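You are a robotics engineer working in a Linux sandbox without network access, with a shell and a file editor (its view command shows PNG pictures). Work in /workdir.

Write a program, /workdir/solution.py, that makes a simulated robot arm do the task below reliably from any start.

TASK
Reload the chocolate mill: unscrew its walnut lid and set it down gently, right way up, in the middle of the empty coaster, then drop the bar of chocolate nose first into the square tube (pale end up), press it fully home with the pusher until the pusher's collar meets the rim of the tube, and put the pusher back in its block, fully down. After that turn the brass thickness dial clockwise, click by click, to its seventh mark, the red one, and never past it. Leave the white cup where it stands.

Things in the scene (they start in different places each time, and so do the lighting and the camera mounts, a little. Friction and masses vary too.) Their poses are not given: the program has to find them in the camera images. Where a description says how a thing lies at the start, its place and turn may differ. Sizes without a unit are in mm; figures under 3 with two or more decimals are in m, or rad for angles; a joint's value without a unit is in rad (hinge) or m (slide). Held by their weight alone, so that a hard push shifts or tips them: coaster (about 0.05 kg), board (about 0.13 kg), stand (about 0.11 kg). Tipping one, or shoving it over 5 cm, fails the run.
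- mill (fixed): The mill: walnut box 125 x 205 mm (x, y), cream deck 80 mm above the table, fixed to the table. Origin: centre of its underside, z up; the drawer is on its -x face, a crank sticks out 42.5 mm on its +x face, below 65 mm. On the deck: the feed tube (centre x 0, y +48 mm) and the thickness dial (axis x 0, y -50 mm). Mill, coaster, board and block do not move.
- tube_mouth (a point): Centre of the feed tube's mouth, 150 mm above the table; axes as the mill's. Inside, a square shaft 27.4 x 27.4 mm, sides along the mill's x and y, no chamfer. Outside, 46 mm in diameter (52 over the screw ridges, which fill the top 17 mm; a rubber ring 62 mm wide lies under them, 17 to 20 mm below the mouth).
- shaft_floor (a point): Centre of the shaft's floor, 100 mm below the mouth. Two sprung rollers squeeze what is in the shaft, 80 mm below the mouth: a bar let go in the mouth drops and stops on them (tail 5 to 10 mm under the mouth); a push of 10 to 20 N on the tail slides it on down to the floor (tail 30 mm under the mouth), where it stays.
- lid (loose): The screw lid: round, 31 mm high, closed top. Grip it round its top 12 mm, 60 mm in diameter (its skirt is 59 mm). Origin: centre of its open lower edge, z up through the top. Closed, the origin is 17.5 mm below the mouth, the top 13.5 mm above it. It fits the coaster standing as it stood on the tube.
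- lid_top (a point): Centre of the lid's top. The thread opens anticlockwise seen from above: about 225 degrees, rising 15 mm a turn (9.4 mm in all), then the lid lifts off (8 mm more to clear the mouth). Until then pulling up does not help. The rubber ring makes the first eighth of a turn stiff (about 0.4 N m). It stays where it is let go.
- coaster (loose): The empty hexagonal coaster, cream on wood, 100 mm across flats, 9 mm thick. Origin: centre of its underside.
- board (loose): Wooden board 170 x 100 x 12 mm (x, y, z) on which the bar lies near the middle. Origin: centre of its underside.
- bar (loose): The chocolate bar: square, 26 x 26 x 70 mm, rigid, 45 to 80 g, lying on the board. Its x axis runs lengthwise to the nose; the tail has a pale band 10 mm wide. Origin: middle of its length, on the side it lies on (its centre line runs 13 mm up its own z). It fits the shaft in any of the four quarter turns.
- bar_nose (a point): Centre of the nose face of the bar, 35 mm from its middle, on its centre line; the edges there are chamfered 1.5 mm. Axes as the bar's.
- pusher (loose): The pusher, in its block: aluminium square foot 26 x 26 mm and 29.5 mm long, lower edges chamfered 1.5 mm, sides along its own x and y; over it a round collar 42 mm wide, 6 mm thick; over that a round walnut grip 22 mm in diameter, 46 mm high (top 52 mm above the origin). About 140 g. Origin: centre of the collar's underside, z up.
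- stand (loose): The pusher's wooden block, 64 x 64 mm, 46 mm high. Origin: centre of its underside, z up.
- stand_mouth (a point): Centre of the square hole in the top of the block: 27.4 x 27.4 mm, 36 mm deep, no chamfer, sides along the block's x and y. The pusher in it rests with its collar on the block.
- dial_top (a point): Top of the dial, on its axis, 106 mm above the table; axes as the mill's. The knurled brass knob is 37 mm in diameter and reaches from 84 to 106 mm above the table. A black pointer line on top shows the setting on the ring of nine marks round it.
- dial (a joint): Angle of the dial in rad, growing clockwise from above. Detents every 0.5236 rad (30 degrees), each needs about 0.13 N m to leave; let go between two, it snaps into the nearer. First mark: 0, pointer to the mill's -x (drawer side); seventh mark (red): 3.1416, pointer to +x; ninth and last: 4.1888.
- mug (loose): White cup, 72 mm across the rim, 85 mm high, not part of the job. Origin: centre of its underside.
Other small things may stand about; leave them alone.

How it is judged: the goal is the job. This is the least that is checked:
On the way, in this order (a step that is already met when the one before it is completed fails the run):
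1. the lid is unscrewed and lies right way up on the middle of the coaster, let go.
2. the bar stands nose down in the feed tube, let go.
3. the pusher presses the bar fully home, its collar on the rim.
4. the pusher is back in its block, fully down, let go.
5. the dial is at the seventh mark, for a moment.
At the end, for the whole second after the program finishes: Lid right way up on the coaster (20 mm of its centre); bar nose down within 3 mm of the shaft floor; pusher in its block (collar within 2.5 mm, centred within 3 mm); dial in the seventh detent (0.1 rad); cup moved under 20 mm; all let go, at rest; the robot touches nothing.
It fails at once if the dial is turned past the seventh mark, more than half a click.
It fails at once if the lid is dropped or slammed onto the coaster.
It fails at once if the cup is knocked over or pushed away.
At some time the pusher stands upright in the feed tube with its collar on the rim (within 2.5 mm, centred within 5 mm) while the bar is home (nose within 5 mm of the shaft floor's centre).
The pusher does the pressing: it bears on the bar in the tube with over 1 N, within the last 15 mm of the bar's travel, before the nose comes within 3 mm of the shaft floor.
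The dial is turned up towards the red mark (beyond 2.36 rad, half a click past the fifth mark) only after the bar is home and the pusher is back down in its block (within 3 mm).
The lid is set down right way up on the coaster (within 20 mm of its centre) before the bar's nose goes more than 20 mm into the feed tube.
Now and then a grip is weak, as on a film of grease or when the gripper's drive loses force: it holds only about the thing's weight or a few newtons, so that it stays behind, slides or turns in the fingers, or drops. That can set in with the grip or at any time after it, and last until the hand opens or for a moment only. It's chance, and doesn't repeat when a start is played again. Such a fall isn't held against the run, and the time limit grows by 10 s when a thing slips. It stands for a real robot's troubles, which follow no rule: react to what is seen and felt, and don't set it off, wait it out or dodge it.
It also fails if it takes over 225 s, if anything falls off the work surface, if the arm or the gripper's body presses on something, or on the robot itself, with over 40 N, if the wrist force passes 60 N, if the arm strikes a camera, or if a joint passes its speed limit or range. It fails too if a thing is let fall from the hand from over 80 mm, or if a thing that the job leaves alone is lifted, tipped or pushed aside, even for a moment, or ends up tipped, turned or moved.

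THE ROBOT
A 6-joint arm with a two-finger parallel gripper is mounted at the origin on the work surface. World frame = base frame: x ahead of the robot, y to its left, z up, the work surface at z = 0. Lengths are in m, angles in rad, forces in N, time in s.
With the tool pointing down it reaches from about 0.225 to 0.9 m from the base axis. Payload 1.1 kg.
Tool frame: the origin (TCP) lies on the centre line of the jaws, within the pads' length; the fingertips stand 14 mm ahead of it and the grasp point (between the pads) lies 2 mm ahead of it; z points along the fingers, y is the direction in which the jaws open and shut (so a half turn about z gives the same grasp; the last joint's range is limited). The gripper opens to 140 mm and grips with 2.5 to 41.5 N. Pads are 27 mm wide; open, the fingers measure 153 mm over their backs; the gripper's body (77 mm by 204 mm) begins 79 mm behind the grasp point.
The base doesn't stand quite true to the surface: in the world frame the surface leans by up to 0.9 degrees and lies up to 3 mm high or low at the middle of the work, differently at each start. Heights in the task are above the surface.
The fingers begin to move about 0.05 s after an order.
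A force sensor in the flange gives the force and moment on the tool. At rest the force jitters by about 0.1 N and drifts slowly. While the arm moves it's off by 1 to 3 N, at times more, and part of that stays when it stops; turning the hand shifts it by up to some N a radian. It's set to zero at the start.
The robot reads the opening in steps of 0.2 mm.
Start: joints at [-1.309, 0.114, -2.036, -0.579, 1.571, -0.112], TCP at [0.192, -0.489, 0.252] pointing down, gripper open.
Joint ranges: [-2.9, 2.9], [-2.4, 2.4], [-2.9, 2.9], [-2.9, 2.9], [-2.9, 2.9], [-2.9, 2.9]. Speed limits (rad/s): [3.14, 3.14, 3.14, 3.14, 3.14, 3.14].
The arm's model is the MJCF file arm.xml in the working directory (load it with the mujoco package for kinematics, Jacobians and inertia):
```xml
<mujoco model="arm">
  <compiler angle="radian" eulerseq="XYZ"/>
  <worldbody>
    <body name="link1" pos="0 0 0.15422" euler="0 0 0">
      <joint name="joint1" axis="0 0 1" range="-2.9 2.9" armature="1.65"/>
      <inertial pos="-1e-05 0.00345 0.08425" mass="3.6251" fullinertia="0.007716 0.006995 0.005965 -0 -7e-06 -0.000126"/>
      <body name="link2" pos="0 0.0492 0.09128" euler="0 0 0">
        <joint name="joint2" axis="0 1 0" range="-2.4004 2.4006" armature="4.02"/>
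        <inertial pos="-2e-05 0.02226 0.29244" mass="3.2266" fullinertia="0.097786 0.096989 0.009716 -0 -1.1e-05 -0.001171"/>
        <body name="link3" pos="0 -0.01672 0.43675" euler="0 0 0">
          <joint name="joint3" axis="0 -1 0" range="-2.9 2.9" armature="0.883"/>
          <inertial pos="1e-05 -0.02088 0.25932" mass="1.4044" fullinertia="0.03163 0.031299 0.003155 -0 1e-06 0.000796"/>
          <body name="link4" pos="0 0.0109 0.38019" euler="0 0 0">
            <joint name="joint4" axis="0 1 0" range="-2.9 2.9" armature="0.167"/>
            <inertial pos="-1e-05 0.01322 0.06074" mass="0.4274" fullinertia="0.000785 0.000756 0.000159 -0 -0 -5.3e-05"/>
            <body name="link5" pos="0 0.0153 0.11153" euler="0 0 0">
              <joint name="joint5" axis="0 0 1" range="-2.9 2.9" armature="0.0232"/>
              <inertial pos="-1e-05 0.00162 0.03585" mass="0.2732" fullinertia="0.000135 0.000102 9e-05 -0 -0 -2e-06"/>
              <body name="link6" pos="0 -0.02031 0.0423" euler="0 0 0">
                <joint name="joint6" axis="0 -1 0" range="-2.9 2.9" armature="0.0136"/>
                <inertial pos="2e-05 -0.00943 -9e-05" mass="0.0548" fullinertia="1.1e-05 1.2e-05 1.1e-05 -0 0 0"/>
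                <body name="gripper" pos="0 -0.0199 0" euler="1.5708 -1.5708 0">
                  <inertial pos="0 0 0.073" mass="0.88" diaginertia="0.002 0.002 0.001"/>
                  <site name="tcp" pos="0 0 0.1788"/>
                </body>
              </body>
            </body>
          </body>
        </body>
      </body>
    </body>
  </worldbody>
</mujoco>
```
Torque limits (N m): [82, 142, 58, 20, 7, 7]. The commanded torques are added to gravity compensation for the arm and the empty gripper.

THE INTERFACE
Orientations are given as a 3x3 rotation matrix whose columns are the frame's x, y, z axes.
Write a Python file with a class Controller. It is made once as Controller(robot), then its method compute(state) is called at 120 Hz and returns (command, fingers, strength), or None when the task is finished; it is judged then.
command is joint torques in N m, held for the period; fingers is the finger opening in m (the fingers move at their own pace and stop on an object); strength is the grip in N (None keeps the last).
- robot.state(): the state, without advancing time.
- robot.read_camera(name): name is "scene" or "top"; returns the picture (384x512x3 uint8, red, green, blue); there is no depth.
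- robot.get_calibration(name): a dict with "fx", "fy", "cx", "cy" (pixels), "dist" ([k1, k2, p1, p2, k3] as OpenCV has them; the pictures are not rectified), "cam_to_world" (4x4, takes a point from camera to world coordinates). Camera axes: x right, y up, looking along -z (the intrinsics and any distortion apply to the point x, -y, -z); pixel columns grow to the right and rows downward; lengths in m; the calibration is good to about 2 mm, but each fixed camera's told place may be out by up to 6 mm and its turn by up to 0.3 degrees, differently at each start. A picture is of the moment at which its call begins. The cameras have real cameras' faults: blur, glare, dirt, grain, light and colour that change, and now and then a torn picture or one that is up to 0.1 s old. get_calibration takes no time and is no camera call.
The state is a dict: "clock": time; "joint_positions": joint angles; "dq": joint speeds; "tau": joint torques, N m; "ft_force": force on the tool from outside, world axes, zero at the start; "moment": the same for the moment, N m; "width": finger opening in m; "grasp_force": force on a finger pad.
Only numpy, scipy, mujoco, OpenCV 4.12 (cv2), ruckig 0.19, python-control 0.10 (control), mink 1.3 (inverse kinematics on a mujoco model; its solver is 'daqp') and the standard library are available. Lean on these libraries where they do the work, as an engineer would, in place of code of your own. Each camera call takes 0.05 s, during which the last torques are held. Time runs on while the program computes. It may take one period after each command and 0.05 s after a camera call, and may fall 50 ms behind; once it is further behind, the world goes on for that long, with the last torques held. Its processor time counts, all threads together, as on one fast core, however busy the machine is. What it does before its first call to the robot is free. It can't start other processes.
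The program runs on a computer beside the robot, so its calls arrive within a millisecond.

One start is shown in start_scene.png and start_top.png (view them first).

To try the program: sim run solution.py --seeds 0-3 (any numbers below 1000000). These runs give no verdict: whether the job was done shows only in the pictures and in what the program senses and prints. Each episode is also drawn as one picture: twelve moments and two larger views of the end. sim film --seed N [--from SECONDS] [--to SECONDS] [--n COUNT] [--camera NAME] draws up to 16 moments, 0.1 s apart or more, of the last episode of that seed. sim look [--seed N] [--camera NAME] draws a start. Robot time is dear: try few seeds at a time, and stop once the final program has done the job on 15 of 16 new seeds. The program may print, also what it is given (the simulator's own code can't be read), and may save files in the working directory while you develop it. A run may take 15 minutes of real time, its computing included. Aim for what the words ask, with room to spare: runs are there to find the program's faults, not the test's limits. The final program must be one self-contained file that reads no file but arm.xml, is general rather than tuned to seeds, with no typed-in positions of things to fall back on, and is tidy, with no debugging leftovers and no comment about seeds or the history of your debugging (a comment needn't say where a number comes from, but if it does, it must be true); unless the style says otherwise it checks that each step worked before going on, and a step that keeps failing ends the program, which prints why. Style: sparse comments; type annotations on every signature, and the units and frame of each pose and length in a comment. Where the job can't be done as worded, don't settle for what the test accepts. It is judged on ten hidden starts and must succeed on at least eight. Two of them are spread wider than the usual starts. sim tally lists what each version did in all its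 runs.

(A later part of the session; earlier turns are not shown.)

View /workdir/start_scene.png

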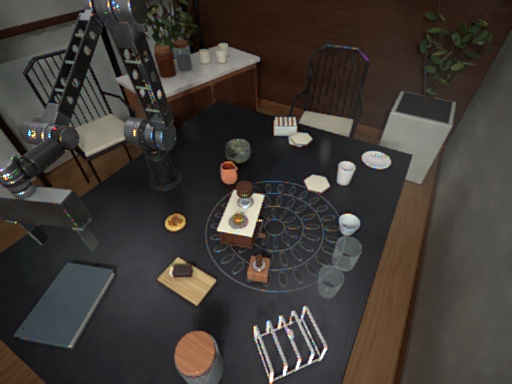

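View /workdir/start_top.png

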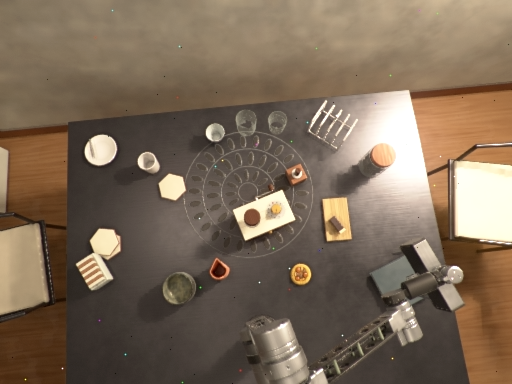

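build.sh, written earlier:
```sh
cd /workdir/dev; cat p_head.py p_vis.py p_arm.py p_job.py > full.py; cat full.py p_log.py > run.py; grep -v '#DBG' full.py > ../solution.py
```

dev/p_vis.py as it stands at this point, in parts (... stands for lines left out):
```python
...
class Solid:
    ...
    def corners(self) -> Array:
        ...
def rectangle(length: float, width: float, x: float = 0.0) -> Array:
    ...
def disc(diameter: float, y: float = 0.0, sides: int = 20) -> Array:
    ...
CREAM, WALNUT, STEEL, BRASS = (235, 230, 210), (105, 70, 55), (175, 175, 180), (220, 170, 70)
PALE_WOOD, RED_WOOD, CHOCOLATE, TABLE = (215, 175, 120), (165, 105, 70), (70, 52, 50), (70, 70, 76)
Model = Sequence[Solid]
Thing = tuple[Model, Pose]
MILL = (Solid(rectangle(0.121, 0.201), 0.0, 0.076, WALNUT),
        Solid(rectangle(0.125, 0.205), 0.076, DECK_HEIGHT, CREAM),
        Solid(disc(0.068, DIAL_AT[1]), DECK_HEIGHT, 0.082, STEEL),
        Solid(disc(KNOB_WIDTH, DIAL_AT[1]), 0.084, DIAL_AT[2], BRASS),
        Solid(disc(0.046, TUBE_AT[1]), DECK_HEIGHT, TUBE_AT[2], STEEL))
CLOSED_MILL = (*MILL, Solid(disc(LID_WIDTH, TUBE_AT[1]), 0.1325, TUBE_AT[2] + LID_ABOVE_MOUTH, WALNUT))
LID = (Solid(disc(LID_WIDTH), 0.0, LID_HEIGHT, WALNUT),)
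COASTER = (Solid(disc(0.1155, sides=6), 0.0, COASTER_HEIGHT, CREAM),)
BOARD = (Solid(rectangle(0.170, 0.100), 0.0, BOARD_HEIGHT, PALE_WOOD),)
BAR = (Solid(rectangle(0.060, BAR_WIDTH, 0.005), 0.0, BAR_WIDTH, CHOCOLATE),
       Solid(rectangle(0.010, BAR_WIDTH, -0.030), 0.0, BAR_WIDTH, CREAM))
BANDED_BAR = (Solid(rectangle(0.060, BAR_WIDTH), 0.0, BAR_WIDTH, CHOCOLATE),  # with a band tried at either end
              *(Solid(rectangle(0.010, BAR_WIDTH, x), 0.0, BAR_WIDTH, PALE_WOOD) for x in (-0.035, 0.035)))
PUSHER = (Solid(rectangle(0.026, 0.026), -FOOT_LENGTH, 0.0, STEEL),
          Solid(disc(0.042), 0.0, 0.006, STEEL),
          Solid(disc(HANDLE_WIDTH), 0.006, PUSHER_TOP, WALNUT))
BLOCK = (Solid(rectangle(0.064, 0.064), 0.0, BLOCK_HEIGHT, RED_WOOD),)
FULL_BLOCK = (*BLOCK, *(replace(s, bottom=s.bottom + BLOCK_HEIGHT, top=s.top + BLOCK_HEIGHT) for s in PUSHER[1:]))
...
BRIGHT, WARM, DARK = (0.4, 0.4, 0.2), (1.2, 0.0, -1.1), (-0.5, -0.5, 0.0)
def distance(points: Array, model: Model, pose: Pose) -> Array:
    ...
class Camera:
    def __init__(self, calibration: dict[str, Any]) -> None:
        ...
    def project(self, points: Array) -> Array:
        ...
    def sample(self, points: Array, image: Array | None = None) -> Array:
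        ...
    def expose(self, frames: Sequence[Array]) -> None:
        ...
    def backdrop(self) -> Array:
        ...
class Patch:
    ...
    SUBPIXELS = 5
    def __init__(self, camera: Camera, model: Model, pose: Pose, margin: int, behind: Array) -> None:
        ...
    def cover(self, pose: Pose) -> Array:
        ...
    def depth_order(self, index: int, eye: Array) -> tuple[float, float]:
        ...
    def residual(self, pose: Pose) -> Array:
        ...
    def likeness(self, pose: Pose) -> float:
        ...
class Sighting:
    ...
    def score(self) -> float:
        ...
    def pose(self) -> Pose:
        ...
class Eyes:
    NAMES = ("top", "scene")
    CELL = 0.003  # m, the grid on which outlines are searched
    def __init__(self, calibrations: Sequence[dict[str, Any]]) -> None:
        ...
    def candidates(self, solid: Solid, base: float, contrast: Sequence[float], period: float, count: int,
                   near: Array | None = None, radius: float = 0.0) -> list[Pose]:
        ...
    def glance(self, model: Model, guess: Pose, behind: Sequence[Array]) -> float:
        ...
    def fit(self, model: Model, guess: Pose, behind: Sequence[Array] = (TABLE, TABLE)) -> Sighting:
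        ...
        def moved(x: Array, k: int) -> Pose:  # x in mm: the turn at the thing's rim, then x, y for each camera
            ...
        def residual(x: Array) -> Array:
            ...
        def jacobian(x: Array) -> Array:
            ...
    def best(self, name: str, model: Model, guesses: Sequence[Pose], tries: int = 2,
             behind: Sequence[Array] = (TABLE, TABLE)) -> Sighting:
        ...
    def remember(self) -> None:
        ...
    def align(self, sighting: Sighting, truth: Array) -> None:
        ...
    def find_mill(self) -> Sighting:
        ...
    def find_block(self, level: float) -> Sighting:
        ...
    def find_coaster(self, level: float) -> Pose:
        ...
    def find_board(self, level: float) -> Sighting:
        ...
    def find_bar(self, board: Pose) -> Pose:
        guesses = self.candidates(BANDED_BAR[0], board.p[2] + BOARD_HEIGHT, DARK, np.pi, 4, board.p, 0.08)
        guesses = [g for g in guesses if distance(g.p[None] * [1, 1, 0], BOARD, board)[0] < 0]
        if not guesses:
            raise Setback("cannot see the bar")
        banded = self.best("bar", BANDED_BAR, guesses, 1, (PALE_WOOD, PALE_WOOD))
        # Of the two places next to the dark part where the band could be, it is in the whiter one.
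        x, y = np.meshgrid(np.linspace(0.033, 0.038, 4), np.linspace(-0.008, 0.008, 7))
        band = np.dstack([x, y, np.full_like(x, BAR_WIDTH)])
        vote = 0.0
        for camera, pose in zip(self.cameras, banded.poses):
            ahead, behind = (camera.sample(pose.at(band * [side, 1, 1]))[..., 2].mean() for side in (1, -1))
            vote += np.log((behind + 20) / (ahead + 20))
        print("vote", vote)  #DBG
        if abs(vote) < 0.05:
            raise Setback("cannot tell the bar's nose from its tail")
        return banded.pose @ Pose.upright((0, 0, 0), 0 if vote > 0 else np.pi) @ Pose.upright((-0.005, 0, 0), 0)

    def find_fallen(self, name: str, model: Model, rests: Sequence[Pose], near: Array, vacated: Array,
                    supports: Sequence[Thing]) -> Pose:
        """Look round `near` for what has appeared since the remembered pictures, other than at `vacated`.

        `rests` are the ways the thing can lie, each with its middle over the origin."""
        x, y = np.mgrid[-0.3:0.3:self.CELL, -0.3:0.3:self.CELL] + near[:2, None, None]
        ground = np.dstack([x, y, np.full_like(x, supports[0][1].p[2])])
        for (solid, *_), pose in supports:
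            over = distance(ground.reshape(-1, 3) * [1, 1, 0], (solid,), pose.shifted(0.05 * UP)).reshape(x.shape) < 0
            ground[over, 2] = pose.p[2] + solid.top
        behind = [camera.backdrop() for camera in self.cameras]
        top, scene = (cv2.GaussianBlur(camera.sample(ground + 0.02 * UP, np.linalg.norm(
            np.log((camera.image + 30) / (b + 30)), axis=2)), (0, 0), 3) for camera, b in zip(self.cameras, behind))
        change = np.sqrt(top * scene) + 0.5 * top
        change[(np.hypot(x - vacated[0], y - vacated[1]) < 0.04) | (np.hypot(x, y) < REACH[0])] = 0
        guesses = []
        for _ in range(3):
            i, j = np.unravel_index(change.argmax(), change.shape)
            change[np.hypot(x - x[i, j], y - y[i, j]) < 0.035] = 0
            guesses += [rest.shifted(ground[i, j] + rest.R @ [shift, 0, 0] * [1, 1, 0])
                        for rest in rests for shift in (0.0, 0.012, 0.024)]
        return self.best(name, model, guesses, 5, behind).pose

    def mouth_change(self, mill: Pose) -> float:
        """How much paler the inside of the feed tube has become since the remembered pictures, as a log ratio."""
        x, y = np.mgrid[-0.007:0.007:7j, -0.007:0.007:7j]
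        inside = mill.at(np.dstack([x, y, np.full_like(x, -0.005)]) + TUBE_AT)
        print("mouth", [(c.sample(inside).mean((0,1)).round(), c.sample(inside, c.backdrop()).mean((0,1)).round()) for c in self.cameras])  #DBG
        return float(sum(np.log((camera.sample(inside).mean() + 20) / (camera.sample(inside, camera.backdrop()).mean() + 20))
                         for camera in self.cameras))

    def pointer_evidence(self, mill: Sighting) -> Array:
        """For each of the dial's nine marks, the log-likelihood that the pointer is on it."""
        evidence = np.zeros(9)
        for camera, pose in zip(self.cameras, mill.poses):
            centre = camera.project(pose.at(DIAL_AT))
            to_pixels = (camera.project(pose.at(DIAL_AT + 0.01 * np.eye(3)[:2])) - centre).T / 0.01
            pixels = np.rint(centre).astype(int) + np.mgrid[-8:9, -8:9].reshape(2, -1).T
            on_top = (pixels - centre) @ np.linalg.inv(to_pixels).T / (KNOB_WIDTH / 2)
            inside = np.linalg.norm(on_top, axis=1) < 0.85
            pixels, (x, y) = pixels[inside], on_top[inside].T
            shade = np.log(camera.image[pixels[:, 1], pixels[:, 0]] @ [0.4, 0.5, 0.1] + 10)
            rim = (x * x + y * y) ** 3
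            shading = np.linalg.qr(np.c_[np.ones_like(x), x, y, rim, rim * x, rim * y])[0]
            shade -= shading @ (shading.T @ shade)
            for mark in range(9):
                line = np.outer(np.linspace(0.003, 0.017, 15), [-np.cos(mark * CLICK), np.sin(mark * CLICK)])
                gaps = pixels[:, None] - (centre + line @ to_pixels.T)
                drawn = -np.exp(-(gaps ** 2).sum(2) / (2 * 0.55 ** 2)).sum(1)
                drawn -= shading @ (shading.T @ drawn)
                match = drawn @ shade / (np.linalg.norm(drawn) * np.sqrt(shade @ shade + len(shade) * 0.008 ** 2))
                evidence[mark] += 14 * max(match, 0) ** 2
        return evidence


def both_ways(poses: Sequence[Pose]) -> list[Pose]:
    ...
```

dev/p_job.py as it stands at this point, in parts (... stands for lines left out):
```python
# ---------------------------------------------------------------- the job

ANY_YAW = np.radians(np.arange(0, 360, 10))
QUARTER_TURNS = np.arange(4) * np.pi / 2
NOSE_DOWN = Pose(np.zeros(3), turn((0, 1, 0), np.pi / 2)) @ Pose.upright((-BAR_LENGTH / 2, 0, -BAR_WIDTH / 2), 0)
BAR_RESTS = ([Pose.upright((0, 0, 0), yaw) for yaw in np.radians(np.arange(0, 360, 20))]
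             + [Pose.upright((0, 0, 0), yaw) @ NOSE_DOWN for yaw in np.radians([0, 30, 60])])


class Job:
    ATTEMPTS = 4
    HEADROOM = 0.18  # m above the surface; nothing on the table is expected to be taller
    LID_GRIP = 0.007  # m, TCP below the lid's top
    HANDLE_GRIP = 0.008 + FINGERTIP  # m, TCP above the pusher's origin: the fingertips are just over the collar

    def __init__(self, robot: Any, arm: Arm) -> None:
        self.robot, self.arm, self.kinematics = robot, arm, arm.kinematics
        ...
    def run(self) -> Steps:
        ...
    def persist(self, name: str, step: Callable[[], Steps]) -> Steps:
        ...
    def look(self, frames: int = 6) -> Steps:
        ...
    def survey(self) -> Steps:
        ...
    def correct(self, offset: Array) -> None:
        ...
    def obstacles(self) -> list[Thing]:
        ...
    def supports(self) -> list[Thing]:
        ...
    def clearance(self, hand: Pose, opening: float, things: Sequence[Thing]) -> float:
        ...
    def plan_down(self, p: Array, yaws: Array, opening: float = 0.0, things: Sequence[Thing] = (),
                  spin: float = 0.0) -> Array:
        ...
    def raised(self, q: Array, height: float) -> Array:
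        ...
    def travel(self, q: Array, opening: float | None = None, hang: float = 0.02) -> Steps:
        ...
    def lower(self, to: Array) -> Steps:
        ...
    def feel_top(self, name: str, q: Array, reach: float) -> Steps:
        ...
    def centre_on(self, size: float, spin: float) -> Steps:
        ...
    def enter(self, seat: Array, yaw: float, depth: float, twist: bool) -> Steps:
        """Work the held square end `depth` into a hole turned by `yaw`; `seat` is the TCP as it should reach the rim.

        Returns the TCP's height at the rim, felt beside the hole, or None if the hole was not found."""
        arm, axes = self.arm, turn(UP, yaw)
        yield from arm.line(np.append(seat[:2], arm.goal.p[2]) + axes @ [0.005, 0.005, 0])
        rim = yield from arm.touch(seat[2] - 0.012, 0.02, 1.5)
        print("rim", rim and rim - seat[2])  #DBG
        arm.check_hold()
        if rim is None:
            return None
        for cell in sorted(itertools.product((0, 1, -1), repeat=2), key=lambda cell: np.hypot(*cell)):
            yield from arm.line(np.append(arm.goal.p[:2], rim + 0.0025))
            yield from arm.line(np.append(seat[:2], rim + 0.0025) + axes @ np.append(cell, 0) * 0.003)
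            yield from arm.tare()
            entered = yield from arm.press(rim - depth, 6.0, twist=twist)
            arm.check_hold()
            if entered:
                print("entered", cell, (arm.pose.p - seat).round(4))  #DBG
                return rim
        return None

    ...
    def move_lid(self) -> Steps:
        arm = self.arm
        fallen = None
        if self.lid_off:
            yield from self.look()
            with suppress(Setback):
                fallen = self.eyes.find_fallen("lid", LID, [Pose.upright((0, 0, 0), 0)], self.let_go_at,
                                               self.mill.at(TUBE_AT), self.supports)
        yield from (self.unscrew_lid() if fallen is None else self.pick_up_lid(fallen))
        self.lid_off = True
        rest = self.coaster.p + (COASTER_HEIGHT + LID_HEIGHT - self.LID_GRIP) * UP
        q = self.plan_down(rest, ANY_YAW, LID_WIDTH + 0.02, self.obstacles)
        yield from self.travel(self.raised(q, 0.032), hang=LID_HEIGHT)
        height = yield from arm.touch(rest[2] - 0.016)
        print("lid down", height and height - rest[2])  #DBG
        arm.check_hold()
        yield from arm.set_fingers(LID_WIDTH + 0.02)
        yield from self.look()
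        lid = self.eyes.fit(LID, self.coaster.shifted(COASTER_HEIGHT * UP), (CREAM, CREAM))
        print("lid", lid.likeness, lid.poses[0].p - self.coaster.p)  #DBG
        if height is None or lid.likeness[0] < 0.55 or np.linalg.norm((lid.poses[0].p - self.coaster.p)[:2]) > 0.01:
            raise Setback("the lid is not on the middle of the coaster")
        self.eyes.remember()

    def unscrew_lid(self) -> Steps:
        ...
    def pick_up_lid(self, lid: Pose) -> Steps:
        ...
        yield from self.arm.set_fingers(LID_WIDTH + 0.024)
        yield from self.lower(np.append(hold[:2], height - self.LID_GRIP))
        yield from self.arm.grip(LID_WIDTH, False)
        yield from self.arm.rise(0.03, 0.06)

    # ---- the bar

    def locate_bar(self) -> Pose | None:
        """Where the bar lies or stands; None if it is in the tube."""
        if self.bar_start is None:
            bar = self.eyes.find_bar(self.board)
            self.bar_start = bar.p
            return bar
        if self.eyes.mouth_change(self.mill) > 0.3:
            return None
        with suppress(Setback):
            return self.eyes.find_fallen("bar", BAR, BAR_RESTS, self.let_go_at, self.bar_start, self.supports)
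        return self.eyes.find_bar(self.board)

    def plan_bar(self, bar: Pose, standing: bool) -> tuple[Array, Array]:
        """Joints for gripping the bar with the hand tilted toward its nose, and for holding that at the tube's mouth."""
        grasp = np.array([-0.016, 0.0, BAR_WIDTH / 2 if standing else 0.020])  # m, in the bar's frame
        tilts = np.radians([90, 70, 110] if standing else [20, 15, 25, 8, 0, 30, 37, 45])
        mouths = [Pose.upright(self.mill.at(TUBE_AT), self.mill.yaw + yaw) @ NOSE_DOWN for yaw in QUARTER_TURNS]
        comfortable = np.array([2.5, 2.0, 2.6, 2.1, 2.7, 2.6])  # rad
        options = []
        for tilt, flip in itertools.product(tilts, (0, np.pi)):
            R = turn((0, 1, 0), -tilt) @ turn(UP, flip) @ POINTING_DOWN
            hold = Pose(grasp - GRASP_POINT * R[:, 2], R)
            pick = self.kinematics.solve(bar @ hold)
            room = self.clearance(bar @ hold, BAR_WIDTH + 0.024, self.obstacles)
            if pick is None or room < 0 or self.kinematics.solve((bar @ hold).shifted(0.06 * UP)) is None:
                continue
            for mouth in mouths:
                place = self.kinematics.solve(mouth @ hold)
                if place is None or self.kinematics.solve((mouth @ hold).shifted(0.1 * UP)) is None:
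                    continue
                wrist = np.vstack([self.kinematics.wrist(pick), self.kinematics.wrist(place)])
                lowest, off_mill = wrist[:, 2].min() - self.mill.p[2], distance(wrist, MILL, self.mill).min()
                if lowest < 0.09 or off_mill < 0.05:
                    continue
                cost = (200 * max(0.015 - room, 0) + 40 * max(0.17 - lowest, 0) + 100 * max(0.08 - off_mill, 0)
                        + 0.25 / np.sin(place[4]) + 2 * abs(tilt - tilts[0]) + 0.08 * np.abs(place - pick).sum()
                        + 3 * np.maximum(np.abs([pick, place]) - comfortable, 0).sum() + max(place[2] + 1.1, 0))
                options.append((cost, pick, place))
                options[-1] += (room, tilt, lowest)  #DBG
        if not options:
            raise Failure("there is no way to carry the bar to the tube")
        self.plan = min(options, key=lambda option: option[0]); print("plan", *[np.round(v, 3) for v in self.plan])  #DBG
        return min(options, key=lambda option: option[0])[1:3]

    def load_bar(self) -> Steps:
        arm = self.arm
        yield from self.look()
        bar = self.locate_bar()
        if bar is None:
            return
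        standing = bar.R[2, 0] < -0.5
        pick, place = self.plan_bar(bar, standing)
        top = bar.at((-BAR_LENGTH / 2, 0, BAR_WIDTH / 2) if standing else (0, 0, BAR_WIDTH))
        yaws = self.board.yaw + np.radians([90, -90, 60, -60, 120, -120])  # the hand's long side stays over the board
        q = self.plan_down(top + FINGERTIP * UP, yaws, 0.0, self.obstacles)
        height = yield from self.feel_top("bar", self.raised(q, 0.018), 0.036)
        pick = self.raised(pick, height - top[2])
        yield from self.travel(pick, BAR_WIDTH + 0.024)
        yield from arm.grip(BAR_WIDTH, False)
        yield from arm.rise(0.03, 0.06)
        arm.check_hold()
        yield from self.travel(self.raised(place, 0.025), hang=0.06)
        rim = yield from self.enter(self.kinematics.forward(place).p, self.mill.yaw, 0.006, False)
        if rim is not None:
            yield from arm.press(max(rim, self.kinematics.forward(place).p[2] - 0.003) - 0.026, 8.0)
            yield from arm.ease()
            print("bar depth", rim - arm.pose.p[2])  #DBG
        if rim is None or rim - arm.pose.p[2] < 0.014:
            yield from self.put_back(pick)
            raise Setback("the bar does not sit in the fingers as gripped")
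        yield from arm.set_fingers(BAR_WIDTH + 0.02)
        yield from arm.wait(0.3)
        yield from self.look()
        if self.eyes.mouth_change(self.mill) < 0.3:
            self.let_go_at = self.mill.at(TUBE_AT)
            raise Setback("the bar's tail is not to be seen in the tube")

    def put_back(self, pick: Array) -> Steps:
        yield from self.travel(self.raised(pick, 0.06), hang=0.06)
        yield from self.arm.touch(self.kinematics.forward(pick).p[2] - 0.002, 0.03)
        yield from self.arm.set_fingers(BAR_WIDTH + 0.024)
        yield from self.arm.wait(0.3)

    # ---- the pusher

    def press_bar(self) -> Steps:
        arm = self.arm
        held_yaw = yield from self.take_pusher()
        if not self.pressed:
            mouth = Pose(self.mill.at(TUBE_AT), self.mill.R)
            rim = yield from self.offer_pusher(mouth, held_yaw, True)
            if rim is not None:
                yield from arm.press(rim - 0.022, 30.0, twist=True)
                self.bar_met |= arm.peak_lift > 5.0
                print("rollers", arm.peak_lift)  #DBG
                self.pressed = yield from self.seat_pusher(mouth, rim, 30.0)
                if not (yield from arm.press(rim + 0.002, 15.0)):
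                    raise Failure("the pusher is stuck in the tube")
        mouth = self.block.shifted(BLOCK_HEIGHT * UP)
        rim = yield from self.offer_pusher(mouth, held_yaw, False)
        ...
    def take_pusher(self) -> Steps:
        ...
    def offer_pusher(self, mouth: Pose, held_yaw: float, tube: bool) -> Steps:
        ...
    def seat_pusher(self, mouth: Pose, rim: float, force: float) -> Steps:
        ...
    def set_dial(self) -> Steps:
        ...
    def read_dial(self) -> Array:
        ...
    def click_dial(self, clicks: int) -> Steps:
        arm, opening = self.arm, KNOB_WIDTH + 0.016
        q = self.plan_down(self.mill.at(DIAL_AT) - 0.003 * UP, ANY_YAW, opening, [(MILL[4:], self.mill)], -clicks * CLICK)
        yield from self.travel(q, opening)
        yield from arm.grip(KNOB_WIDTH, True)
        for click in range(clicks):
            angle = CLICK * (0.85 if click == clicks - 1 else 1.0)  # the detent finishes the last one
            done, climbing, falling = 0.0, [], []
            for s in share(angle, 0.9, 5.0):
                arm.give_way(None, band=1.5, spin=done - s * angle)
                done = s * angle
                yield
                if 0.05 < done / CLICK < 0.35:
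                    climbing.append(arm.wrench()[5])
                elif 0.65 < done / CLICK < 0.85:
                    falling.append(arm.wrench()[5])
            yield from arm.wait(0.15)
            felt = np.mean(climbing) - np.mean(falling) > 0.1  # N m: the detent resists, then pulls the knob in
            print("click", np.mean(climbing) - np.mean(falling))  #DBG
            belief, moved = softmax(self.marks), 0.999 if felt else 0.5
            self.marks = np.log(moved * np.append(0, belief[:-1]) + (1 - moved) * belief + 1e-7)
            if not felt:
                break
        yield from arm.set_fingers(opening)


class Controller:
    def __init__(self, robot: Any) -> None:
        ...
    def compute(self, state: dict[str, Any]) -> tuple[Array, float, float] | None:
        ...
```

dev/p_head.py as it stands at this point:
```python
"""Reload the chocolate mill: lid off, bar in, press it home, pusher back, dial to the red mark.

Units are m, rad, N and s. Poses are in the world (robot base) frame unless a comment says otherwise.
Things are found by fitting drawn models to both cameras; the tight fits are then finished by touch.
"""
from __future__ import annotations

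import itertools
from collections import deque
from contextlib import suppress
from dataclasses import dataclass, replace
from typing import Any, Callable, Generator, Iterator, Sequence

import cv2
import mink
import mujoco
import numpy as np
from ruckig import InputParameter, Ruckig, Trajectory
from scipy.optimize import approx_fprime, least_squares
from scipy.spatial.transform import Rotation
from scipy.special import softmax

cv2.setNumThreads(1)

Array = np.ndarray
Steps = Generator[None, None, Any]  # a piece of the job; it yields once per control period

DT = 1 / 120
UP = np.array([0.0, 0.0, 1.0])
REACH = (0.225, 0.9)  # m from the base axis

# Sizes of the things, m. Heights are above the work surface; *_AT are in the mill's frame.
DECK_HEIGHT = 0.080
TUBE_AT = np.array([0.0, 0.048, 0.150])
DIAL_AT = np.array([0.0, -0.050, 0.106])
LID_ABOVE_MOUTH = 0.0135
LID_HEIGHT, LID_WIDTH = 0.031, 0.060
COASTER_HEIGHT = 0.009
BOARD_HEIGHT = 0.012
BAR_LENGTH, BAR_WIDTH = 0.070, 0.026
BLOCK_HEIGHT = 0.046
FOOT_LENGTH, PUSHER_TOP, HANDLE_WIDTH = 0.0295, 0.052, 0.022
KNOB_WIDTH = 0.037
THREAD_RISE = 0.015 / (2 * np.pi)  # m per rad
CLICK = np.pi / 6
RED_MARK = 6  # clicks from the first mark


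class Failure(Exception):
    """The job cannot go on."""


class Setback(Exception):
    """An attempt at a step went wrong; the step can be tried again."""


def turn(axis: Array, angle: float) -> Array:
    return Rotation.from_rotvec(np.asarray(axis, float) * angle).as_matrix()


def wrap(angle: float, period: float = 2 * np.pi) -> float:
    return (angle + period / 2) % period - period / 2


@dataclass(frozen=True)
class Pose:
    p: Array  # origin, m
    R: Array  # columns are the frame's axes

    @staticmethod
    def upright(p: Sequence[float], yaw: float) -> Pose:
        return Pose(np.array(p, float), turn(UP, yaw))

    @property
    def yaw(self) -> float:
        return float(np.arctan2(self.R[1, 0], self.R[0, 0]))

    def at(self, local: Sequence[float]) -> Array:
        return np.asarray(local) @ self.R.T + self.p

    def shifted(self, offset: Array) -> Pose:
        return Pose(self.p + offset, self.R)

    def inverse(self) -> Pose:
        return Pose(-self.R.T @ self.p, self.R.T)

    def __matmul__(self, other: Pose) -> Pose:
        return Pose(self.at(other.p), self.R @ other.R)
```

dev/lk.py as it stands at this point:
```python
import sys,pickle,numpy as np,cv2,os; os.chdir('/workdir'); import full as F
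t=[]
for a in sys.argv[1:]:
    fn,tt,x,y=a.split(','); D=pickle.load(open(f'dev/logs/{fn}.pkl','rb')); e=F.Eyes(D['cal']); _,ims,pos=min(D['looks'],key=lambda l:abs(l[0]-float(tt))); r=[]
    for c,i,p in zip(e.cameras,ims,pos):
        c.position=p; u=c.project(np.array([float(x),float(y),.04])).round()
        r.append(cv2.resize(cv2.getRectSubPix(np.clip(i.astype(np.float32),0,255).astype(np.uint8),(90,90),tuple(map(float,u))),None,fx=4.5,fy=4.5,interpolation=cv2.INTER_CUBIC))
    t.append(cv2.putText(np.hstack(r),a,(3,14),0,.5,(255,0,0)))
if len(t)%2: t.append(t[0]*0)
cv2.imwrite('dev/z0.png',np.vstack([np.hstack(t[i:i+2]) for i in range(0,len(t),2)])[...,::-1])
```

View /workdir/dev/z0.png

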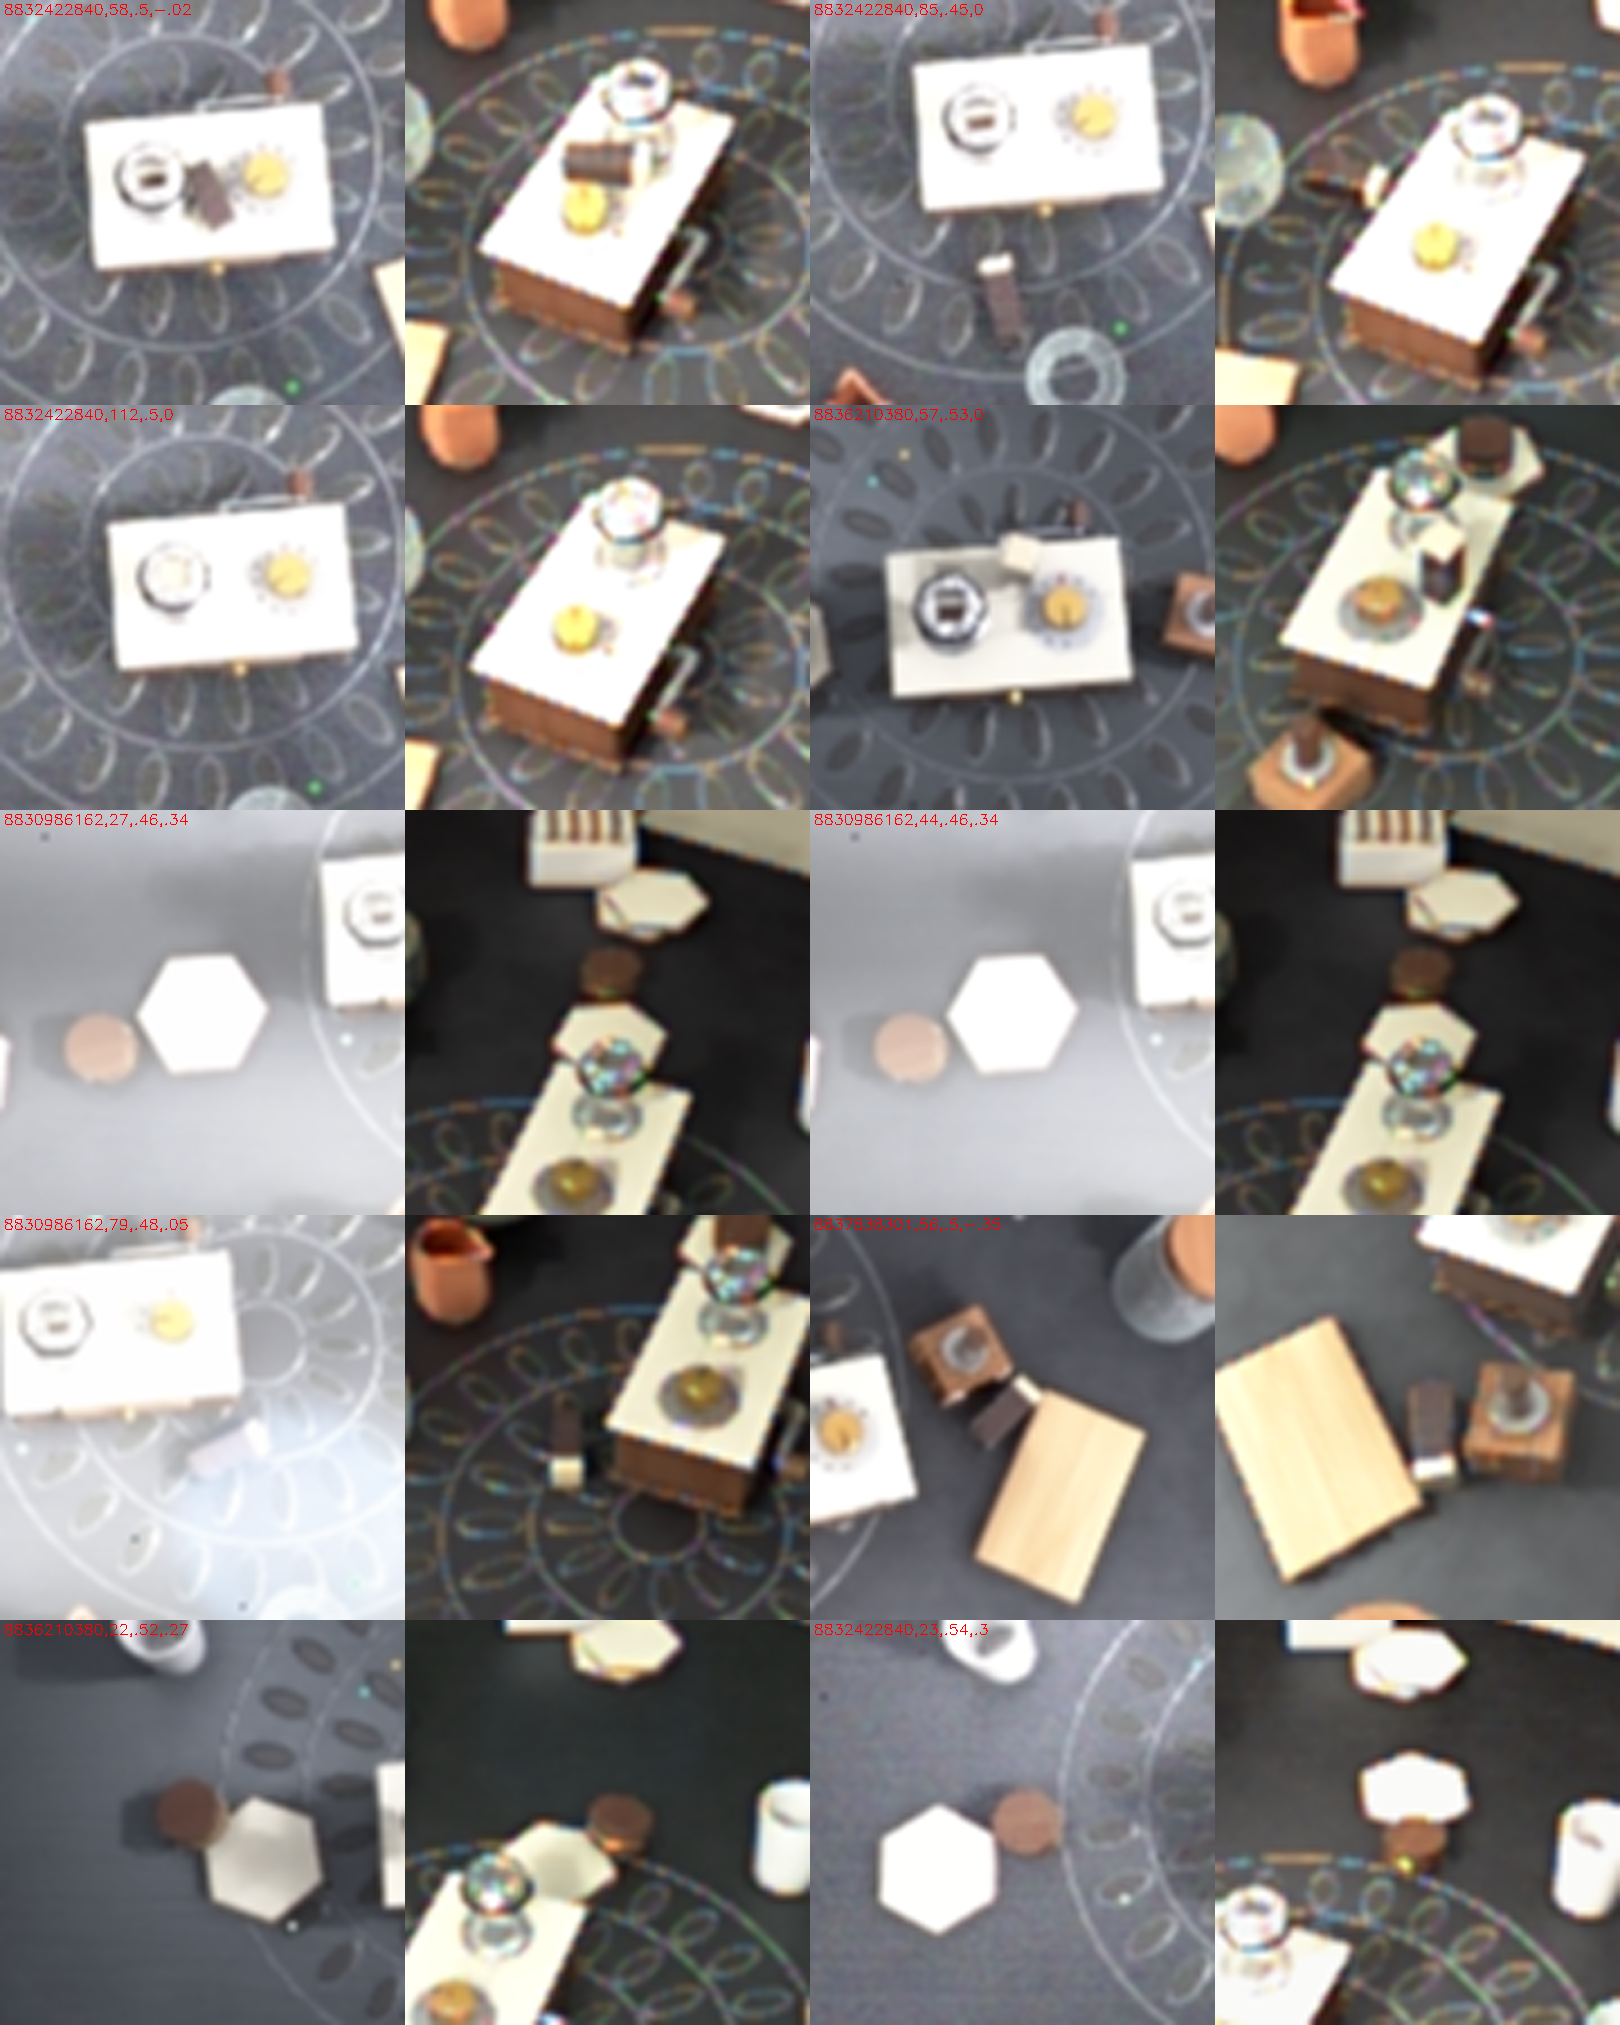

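```bash
cd /workdir/dev; python3 - <<'E'
s=open('p_vis.py').read()
a=s.index('    def find_fallen'); b=s.index('    def pointer_evidence')
s=s[:a]+'''    def changed_place(self, near: Array, vacated: Array, supports: Sequence[Thing]) -> Array | None:
        """The point on the table or a support, round `near`, where the most has appeared since the remembered pictures."""
        x, y = np.mgrid[-0.3:0.3:self.CELL, -0.3:0.3:self.CELL] + near[:2, None, None]
        ground = np.dstack([x, y, np.full_like(x, supports[0][1].p[2])])
        for (solid, *_), pose in supports:
            over = distance(ground.reshape(-1, 3) - UP, (solid,), pose).reshape(x.shape) < 0
            ground[over, 2] = pose.p[2] + solid.top
        views = []
        for camera in self.cameras:
            change = np.linalg.norm(np.log((camera.image + 30) / (camera.backdrop() + 30)), axis=2)
            radius = 0.04 * camera.focal[0] / np.linalg.norm(vacated - camera.position)
            cv2.circle(change, np.rint(camera.project(vacated)).astype(int).tolist(), round(radius), 0.0, -1)
            views.append(cv2.GaussianBlur(camera.sample(ground + 0.02 * UP, change), (0, 0), 3))
        change = (np.sqrt(views[0] * views[1]) + 0.5 * views[0]) * (np.hypot(x, y) > REACH[0])
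        print("change", change.max(), np.median(change), ground.reshape(-1, 3)[change.argmax()])  #DBG
        return ground.reshape(-1, 3)[change.argmax()] if change.max() > 3 * np.median(change) + 0.08 else None

    def find_fallen(self, model: Model, ways: Sequence[Sequence[Pose]], place: Array | None) -> Pose | None:
        """The thing's pose about a changed place; `ways` holds, for each way it can rest, its turns about the origin."""
        if place is None:
            return None
        behind = [camera.backdrop() for camera in self.cameras]
        shifts = np.mgrid[-1:2, -1:2, 0:1].reshape(3, -1).T * 0.016
        sightings = []
        for rests in ways:
            guesses = [rest.shifted(place + shift) for rest in rests for shift in shifts]
            guesses.sort(key=lambda guess: -self.glance(model, guess, behind))
            sightings += [self.fit(model, guess, behind) for guess in guesses[:3]]
        sighting = max(sightings, key=lambda s: s.score)
        print("fallen", [np.round(s.likeness, 2) for s in sightings], sighting.pose.p, sighting.pose.R[:, 0])  #DBG
        return sighting.pose if max(sighting.likeness) > 0.55 else None

    def sees_tail(self, mill: Pose) -> bool:
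        """Whether the inside of the feed tube has turned pale, like the deck, since the remembered pictures."""
        x, y = np.mgrid[-0.007:0.007:7j, -0.007:0.007:7j]
        inside = mill.at(np.dstack([x, y, np.full_like(x, -0.005)]) + TUBE_AT)
        deck = mill.at(np.dstack([7 * x, 12 * y, np.full_like(x, DECK_HEIGHT)]))
        gained = missing = 0.0
        for camera in self.cameras:
            empty = camera.sample(inside, camera.backdrop()).mean()
            gained += camera.sample(inside).mean() - empty
            missing += max(np.median(camera.sample(deck).mean(2)) - empty, 0) + 10
        print("tail", gained, missing, gained / missing)  #DBG
        return bool(gained > 0.25 * missing)

'''+s[b:]
s=s.replace("distance(g.p[None] * [1, 1, 0], BOARD, board)[0] < 0]","distance(g.p[None] - UP, BOARD, board)[0] < -0.005]")
open('p_vis.py','w').write(s)

s=open('p_job.py').read()
a=s.index('BAR_RESTS ='); b=s.index('class Job')
s=s[:a]+'''BAR_RESTS = ([Pose.upright((0, 0, 0), yaw) for yaw in np.radians(np.arange(0, 360, 30))],
             [Pose.upright((0, 0, 0), yaw) @ NOSE_DOWN for yaw in np.radians([0, 45])])
LID_RESTS = ([Pose.upright((0, 0, 0), 0)],)


'''+s[b:]
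s=s.replace("ATTEMPTS = 4","ATTEMPTS = 5")
s=s.replace('''            with suppress(Setback):
                fallen = self.eyes.find_fallen("lid", LID, [Pose.upright((0, 0, 0), 0)], self.let_go_at,
                                               self.mill.at(TUBE_AT), self.supports)
''','''            place = self.eyes.changed_place(self.let_go_at, self.mill.at(TUBE_AT), self.supports)
            fallen = self.eyes.find_fallen(LID, LID_RESTS, place)
''').replace("lid.likeness[0] < 0.55","lid.likeness[0] < 0.4")
a=s.index('    def locate_bar'); b=s.index('    def plan_bar')
s=s[:a]+'''    def locate_bar(self) -> Pose | None:
        """Where the bar lies or stands; None if it is seen in the tube, or has gone to the tube and is nowhere else."""
        if self.bar_start is None:
            bar = self.eyes.find_bar(self.board)
            self.bar_start = bar.at((0, 0, BAR_WIDTH / 2))
            return bar
        if self.eyes.sees_tail(self.mill):
            return None
        place = self.eyes.changed_place(self.let_go_at, self.bar_start, self.supports)
        fallen = self.eyes.find_fallen(BAR, BAR_RESTS, place)
        if fallen is not None and (stands(fallen) or distance(fallen.p[None] - UP, BOARD, self.board)[0] > 0):
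            return fallen
        try:
            return self.eyes.find_bar(self.board)
        except Setback:
            if fallen is None and np.linalg.norm((self.let_go_at - self.mill.at(TUBE_AT))[:2]) > 0.03:
                raise
            return fallen

'''+s[b:]
s=s.replace('''    def plan_bar(self, bar: Pose, standing: bool) -> tuple[Array, Array]:
        """Joints for gripping the bar with the hand tilted toward its nose, and for holding that at the tube's mouth."""
''','''    def plan_bar(self, bar: Pose) -> tuple[Array, Array] | None:
        """Joints for gripping the bar with the hand tilted toward its nose, and for holding that at the tube's mouth."""
        standing = stands(bar)
        things = self.obstacles + [(BOARD, self.board)] * bool(bar.p[2] < self.board.p[2] + BOARD_HEIGHT / 2)
''').replace("room = self.clearance(bar @ hold, BAR_WIDTH + 0.024, self.obstacles)","room = self.clearance(bar @ hold, BAR_WIDTH + 0.024, things)").replace("if pick is None or room < 0 or","if pick is None or room < 0.004 or")
s=s.replace('''            raise Failure("there is no way to carry the bar to the tube")
''','''            return None
''')
a=s.index('    def load_bar'); b=s.index('    def put_back')
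s=s[:a]+'''    def load_bar(self) -> Steps:
        arm = self.arm
        yield from self.look()
        bar = self.locate_bar()
        if bar is None:
            return
        plan = self.plan_bar(bar)
        top = bar.at((-BAR_LENGTH / 2, 0, BAR_WIDTH / 2) if stands(bar) else (0, 0, BAR_WIDTH))
        over_board = np.radians([90, -90, 60, -60, 120, -120])  # yaws that keep the hand's long side there
        yaws = self.board.yaw + over_board if np.linalg.norm(bar.p - self.board.p) < 0.06 else ANY_YAW
        q = self.plan_down(top + FINGERTIP * UP, yaws, 0.0, self.obstacles)
        error = (yield from self.feel_top("bar", self.raised(q, 0.018), 0.036)) - top[2]
        try:
            if plan is None:
                raise Setback("there is no room to grip the bar across")
            pick, place = self.raised(plan[0], error), plan[1]
            yield from self.travel(pick, BAR_WIDTH + 0.024)
        except Setback:
            if not stands(bar):
                yield from self.move_to_board(bar.shifted(error * UP))
            raise
        yield from arm.grip(BAR_WIDTH, False)
        yield from arm.rise(0.03, 0.06)
        arm.check_hold()
        yield from self.travel(self.raised(place, 0.025), hang=0.06)
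        seat = self.kinematics.forward(place).p
        rim = yield from self.enter(seat, self.mill.yaw, 0.006, False)
        if rim is not None:
            yield from arm.press(max(rim, seat[2] - 0.003) - 0.026, 8.0)
            yield from arm.ease()
            print("bar depth", rim - arm.pose.p[2])  #DBG
        if rim is None or rim - arm.pose.p[2] < 0.02:
            yield from self.put_back(pick)
            raise Setback("the bar does not sit in the fingers as gripped")
        yield from arm.set_fingers(BAR_WIDTH + 0.02)
        yield from arm.wait(0.3)
        self.let_go_at = self.mill.at(TUBE_AT)
        yield from self.look()
        if self.locate_bar() is not None:
            raise Setback("the bar did not go into the tube")

    def move_to_board(self, bar: Pose) -> Steps:
        """Take the lying bar by its two ends and lay it along the middle of the board."""
        opening, hold, sideways = BAR_LENGTH + 0.02, (BAR_WIDTH + 0.002) * UP, np.radians([90, -90])
        yield from self.travel(self.plan_down(bar.p + hold, bar.yaw + sideways, opening, self.obstacles), opening)
        yield from self.arm.grip(BAR_LENGTH, False)
        yield from self.arm.rise(0.03, 0.06)
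        q = self.plan_down(self.board.p + BOARD_HEIGHT * UP + hold, self.board.yaw + sideways, opening, self.obstacles)
        yield from self.put_back(q)

'''+s[b:]
s=s.replace('''    def put_back(self, pick: Array) -> Steps:
        yield from self.travel(self.raised(pick, 0.06), hang=0.06)
        yield from self.arm.touch(self.kinematics.forward(pick).p[2] - 0.002, 0.03)
        yield from self.arm.set_fingers(BAR_WIDTH + 0.024)
''','''    def put_back(self, q: Array) -> Steps:
        """Set the bar down by feel; at joints q it would just rest if it sat in the fingers as gripped."""
        yield from self.travel(self.raised(q, 0.06), hang=0.06)
        yield from self.arm.touch(self.kinematics.forward(q).p[2] - 0.012, 0.03)
        yield from self.arm.set_fingers(self.arm.width + 0.02)
''')
s=s.replace('''class Job:''','''def stands(bar: Pose) -> bool:
    return bool(bar.R[2, 0] < -0.5)


class Job:''').replace("np.mean(falling) > 0.1 ","np.mean(falling) > 0.13 ")
open('p_job.py','w').write(s)
s=open('p_head.py').read().replace("from contextlib import suppress\n","");open('p_head.py','w').write(s)
E
sh build.sh; cat > t8.py <<'E'
import os,glob,time; os.chdir('/workdir')
import full as F, numpy as np, pickle
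np.set_printoptions(precision=3,suppress=True,linewidth=200)
def setup(fn,t0,t1):
    D=pickle.load(open(f'dev/logs/{fn}.pkl','rb'))
    class R: get_calibration=staticmethod(lambda n:D['cal'][F.Eyes.NAMES.index(n)])
    j=F.Job(R,F.Arm())
    for k,v in D['things'].items(): setattr(j,k,F.Pose(*v))
    def at(t):
        _,ims,pos=min(D['looks'][1:],key=lambda l:abs(l[0]-t))
        for c,i,p in zip(j.eyes.cameras,ims,D['looks'][-1][2]): c.image=i.astype(np.float32); c.position=p
    at(t0); j.eyes.remember()
    if t0>5: j.locate_bar()
    at(t1); print('==',fn,t1); return j
for fn,t1 in ((8830986162,27),(8830986162,36),(8836210380,22),(8832422840,23),(8837838301,22)):
    j=setup(fn,0,t1); j.eyes.find_fallen(F.LID,F.LID_RESTS,j.eyes.changed_place(j.coaster.p,j.mill.at(F.TUBE_AT),j.supports))
for fn,t0,t1,near in ((8832422840,41,58,(.47,-.15)),(8832422840,41,85,None),(8832422840,41,112,None),(8836210380,40,57,None),(8830986162,63,79,None),(8837838301,40,56,(.48,-.3)),(7998029725,27,42,(.45,-.33)),(7756656319,27,87,None),(8002480430,27,87,None),(8185036050,27,87,None),(8193397876,27,87,None)):
    j=setup(fn,t0,t1); j.let_go_at=j.mill.at(F.TUBE_AT) if near is None else np.r_[near,0]
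    if t1==87: j.eyes.sees_tail(j.mill); j.eyes.sees_tail=lambda m:False
    t=time.time(); b=j.locate_bar(); print(' ->',b and b.p,round(time.time()-t,1))
    if b is not None and j.plan_bar(b) is None:
        try: print('lengthwise',j.plan_down(b.p+.028*F.UP,b.yaw+np.radians([90,-90]),.09,j.obstacles))
        except F.Failure as e: print(e)
E
python3 t8.py | grep -v "^vote"
```

```text
== 8830986162 27
change 0.46718457 0.08014997 [ 0.424  0.415 -0.004]
fallen [array([-0.25,  0.87]), array([-0.2 ,  0.86]), array([-0.16,  0.87])] [ 0.42   0.436 -0.004] [0.869 0.496 0.   ]
== 8830986162 36
change 0.44033858 0.067042805 [ 0.433  0.4   -0.004]
fallen [array([-0.13,  0.86]), array([-0.19,  0.86]), array([0.06, 0.85])] [ 0.42   0.436 -0.004] [ 0.977 -0.214  0.   ]
== 8836210380 22
change 0.93097794 0.01949243 [0.535 0.274 0.002]
fallen [array([0.77, 0.79]), array([0.75, 0.79]), array([0.78, 0.79])] [0.526 0.289 0.002] [ 0.998 -0.057  0.   ]
== 8832422840 23
change 1.3731171 0.07319279 [ 0.499  0.418 -0.001]
fallen [array([0.24, 0.14]), array([0.23, 0.08]), array([0.23, 0.13])] [ 0.492  0.393 -0.001] [0.957 0.289 0.   ]
== 8837838301 22
change 0.6271359 0.018106889 [0.629 0.27  0.001]
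fallen [array([0.69, 0.42]), array([0.7, 0.6]), array([0.7 , 0.42])] [0.612 0.253 0.001] [0.915 0.404 0.   ]
best bar [0.67 0.53] [ 0.386 -0.232  0.011]
== 8832422840 58
tail -33.40724 153.17166 -0.21810327
change 1.3893408 0.06975004 [ 0.503 -0.021  0.079]
fallen [array([0.81, 0.81]), array([0.81, 0.81]), array([0.84, 0.78]), array([0.53, 0.74]), array([0.49, 0.69]), array([0.4 , 0.75])] [ 0.493 -0.026  0.079] [0.935 0.354 0.   ]
 -> [ 0.493 -0.026  0.079] 1.0
lengthwise [-0.171  0.345 -2.279 -1.053  1.571  1.037]
best bar [0.67 0.53] [ 0.386 -0.232  0.011]
== 8832422840 85
tail 6.9328613 145.55681 0.047629934
change 1.0163708 0.06484291 [ 0.397  0.011 -0.001]
fallen [array([0.59, 0.72]), array([0.58, 0.66]), array([0.08, 0.31]), array([ 0.72, -0.21]), array([ 0.74, -0.26]), array([ 0.55, -0.21])] [ 0.365  0.008 -0.001] [-0.95  -0.311  0.   ]
 -> [ 0.365  0.008 -0.001] 0.8
plan 2.139 [-0.122  0.539 -2.607 -1.575  1.571  2.703] [-0.482  0.64  -1.62   0.882  2.615 -0.   ] 0.019 0.0 0.201
best bar [0.67 0.53] [ 0.386 -0.232  0.011]
== 8832422840 112
tail 134.77296 175.62611 0.76738566
 -> None 0.0
best bar [0.75 0.84] [ 0.573 -0.315  0.014]
== 8836210380 57
tail 0.24230194 223.23845 0.0010853952
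change 1.2466829 0.017713156 [0.548 0.001 0.082]
fallen [array([0.67, 0.73]), array([0.7 , 0.72]), array([0.73, 0.73]), array([0.6, 0.9]), array([0.74, 0.92]), array([0.74, 0.92])] [ 0.554 -0.021  0.117] [ 0.  0. -1.]
 -> [ 0.554 -0.021  0.117] 1.1
plan 0.553 [-0.12   0.38  -2.088 -0.897  1.571  1.616] [-0.018  0.16  -2.137 -0.727  1.571  1.449] 0.014 1.571 0.332
best bar [0.27 0.74] [ 0.477 -0.308  0.008]
== 8830986162 79
tail -0.08618927 156.39793 -0.0005510896
change 0.49930614 0.027963392 [ 0.476  0.007 -0.004]
fallen [array([0.57, 0.89]), array([0.65, 0.81]), array([0.09, 0.6 ]), array([ 0.21, -0.35]), array([ 0.01, -0.28]), array([ 0.23, -0.09])] [ 0.468  0.033 -0.004] [-0.065  0.998  0.   ]
 -> [ 0.468  0.033 -0.004] 0.9
lengthwise [-0.056  0.561 -2.369 -1.36   1.571 -0.121]
best bar [0.77 0.6 ] [ 0.45  -0.406  0.013]
== 8837838301 56
tail 0.8013611 182.98103 0.0043794764
change 1.3438518 0.018358514 [ 0.528 -0.372  0.001]
fallen [array([0.5 , 0.33]), array([0.63, 0.66]), array([0.39, 0.33]), array([0.29, 0.38]), array([0.34, 0.41]), array([0.64, 0.04])] [ 0.552 -0.388  0.001] [ 0.827 -0.563  0.   ]
 -> [ 0.552 -0.388  0.001] 1.0
lengthwise [-0.7    0.764 -1.772 -0.965  1.571  1.469]
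best bar [0.72 0.71] [ 0.465 -0.333  0.012]
== 7998029725 42
tail -2.777954 191.55304 -0.014502271
change 0.6068321 0.039339513 [ 0.183 -0.591  0.   ]
fallen [array([ 0.83, -0.03]), array([ 0.79, -0.12]), array([ 0.76, -0.04]), array([ 0.51, -0.02]), array([ 0.5 , -0.01]), array([0.5 , 0.04])] [ 0.18  -0.593  0.   ] [ 0.003 -1.     0.   ]
 -> [ 0.18  -0.593  0.   ] 1.2
plan 0.919 [-1.338  0.799 -2.155 -1.723  1.493  0.217] [ 0.288  0.761 -1.236  0.554  0.661 -0.487] 0.154 0.349 0.176
best bar [0.64 0.62] [ 0.417 -0.17   0.015]
== 7756656319 87
tail -20.080261 144.33203 -0.13912547
change 0.25686547 0.019860005 [ 0.423 -0.124  0.003]
fallen [array([0.39, 0.56]), array([0.45, 0.53]), array([0.24, 0.54]), array([ 0.47, -0.23]), array([ 0.46, -0.33]), array([ 0.45, -0.11])] [ 0.438 -0.111  0.003] [0.463 0.886 0.   ]
 -> None 1.0
best bar [0.56 0.7 ] [ 0.573 -0.35   0.011]
== 8002480430 87
tail -42.040245 218.8789 -0.1920708
change 0.4112441 0.018118445 [0.592 0.069 0.079]
fallen [array([0.09, 0.29]), array([0.04, 0.4 ]), array([0.  , 0.23]), array([0.62, 0.46]), array([0.76, 0.53]), array([0.57, 0.29])] [0.591 0.069 0.114] [ 0.  0. -1.]
 -> [0.591 0.069 0.114] 1.0
lengthwise [ 0.017  0.431 -1.973 -0.833  1.571  1.311]
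best bar [0.56 0.57] [ 0.505 -0.255  0.016]
== 8185036050 87
tail -47.58976 201.94467 -0.23565742
change 0.42971894 0.0125147365 [0.505 0.183 0.084]
fallen [array([0.28, 0.42]), array([0.3 , 0.33]), array([0.25, 0.46]), array([0.22, 0.34]), array([0.34, 0.34]), array([0.47, 0.36])] [0.504 0.179 0.119] [ 0.  0. -1.]
 -> None 0.8
best bar [0.57 0.42] [ 0.404 -0.195  0.012]
== 8193397876 87
tail -46.682198 156.85397 -0.29761565
change 0.37791976 0.012537967 [0.505 0.189 0.08 ]
fallen [array([0.41, 0.29]), array([0.48, 0.25]), array([0.41, 0.22]), array([0.3 , 0.15]), array([0.35, 0.24]), array([0.14, 0.1 ])] [0.489 0.202 0.08 ] [-0.241  0.97   0.   ]
 -> None 1.0
```

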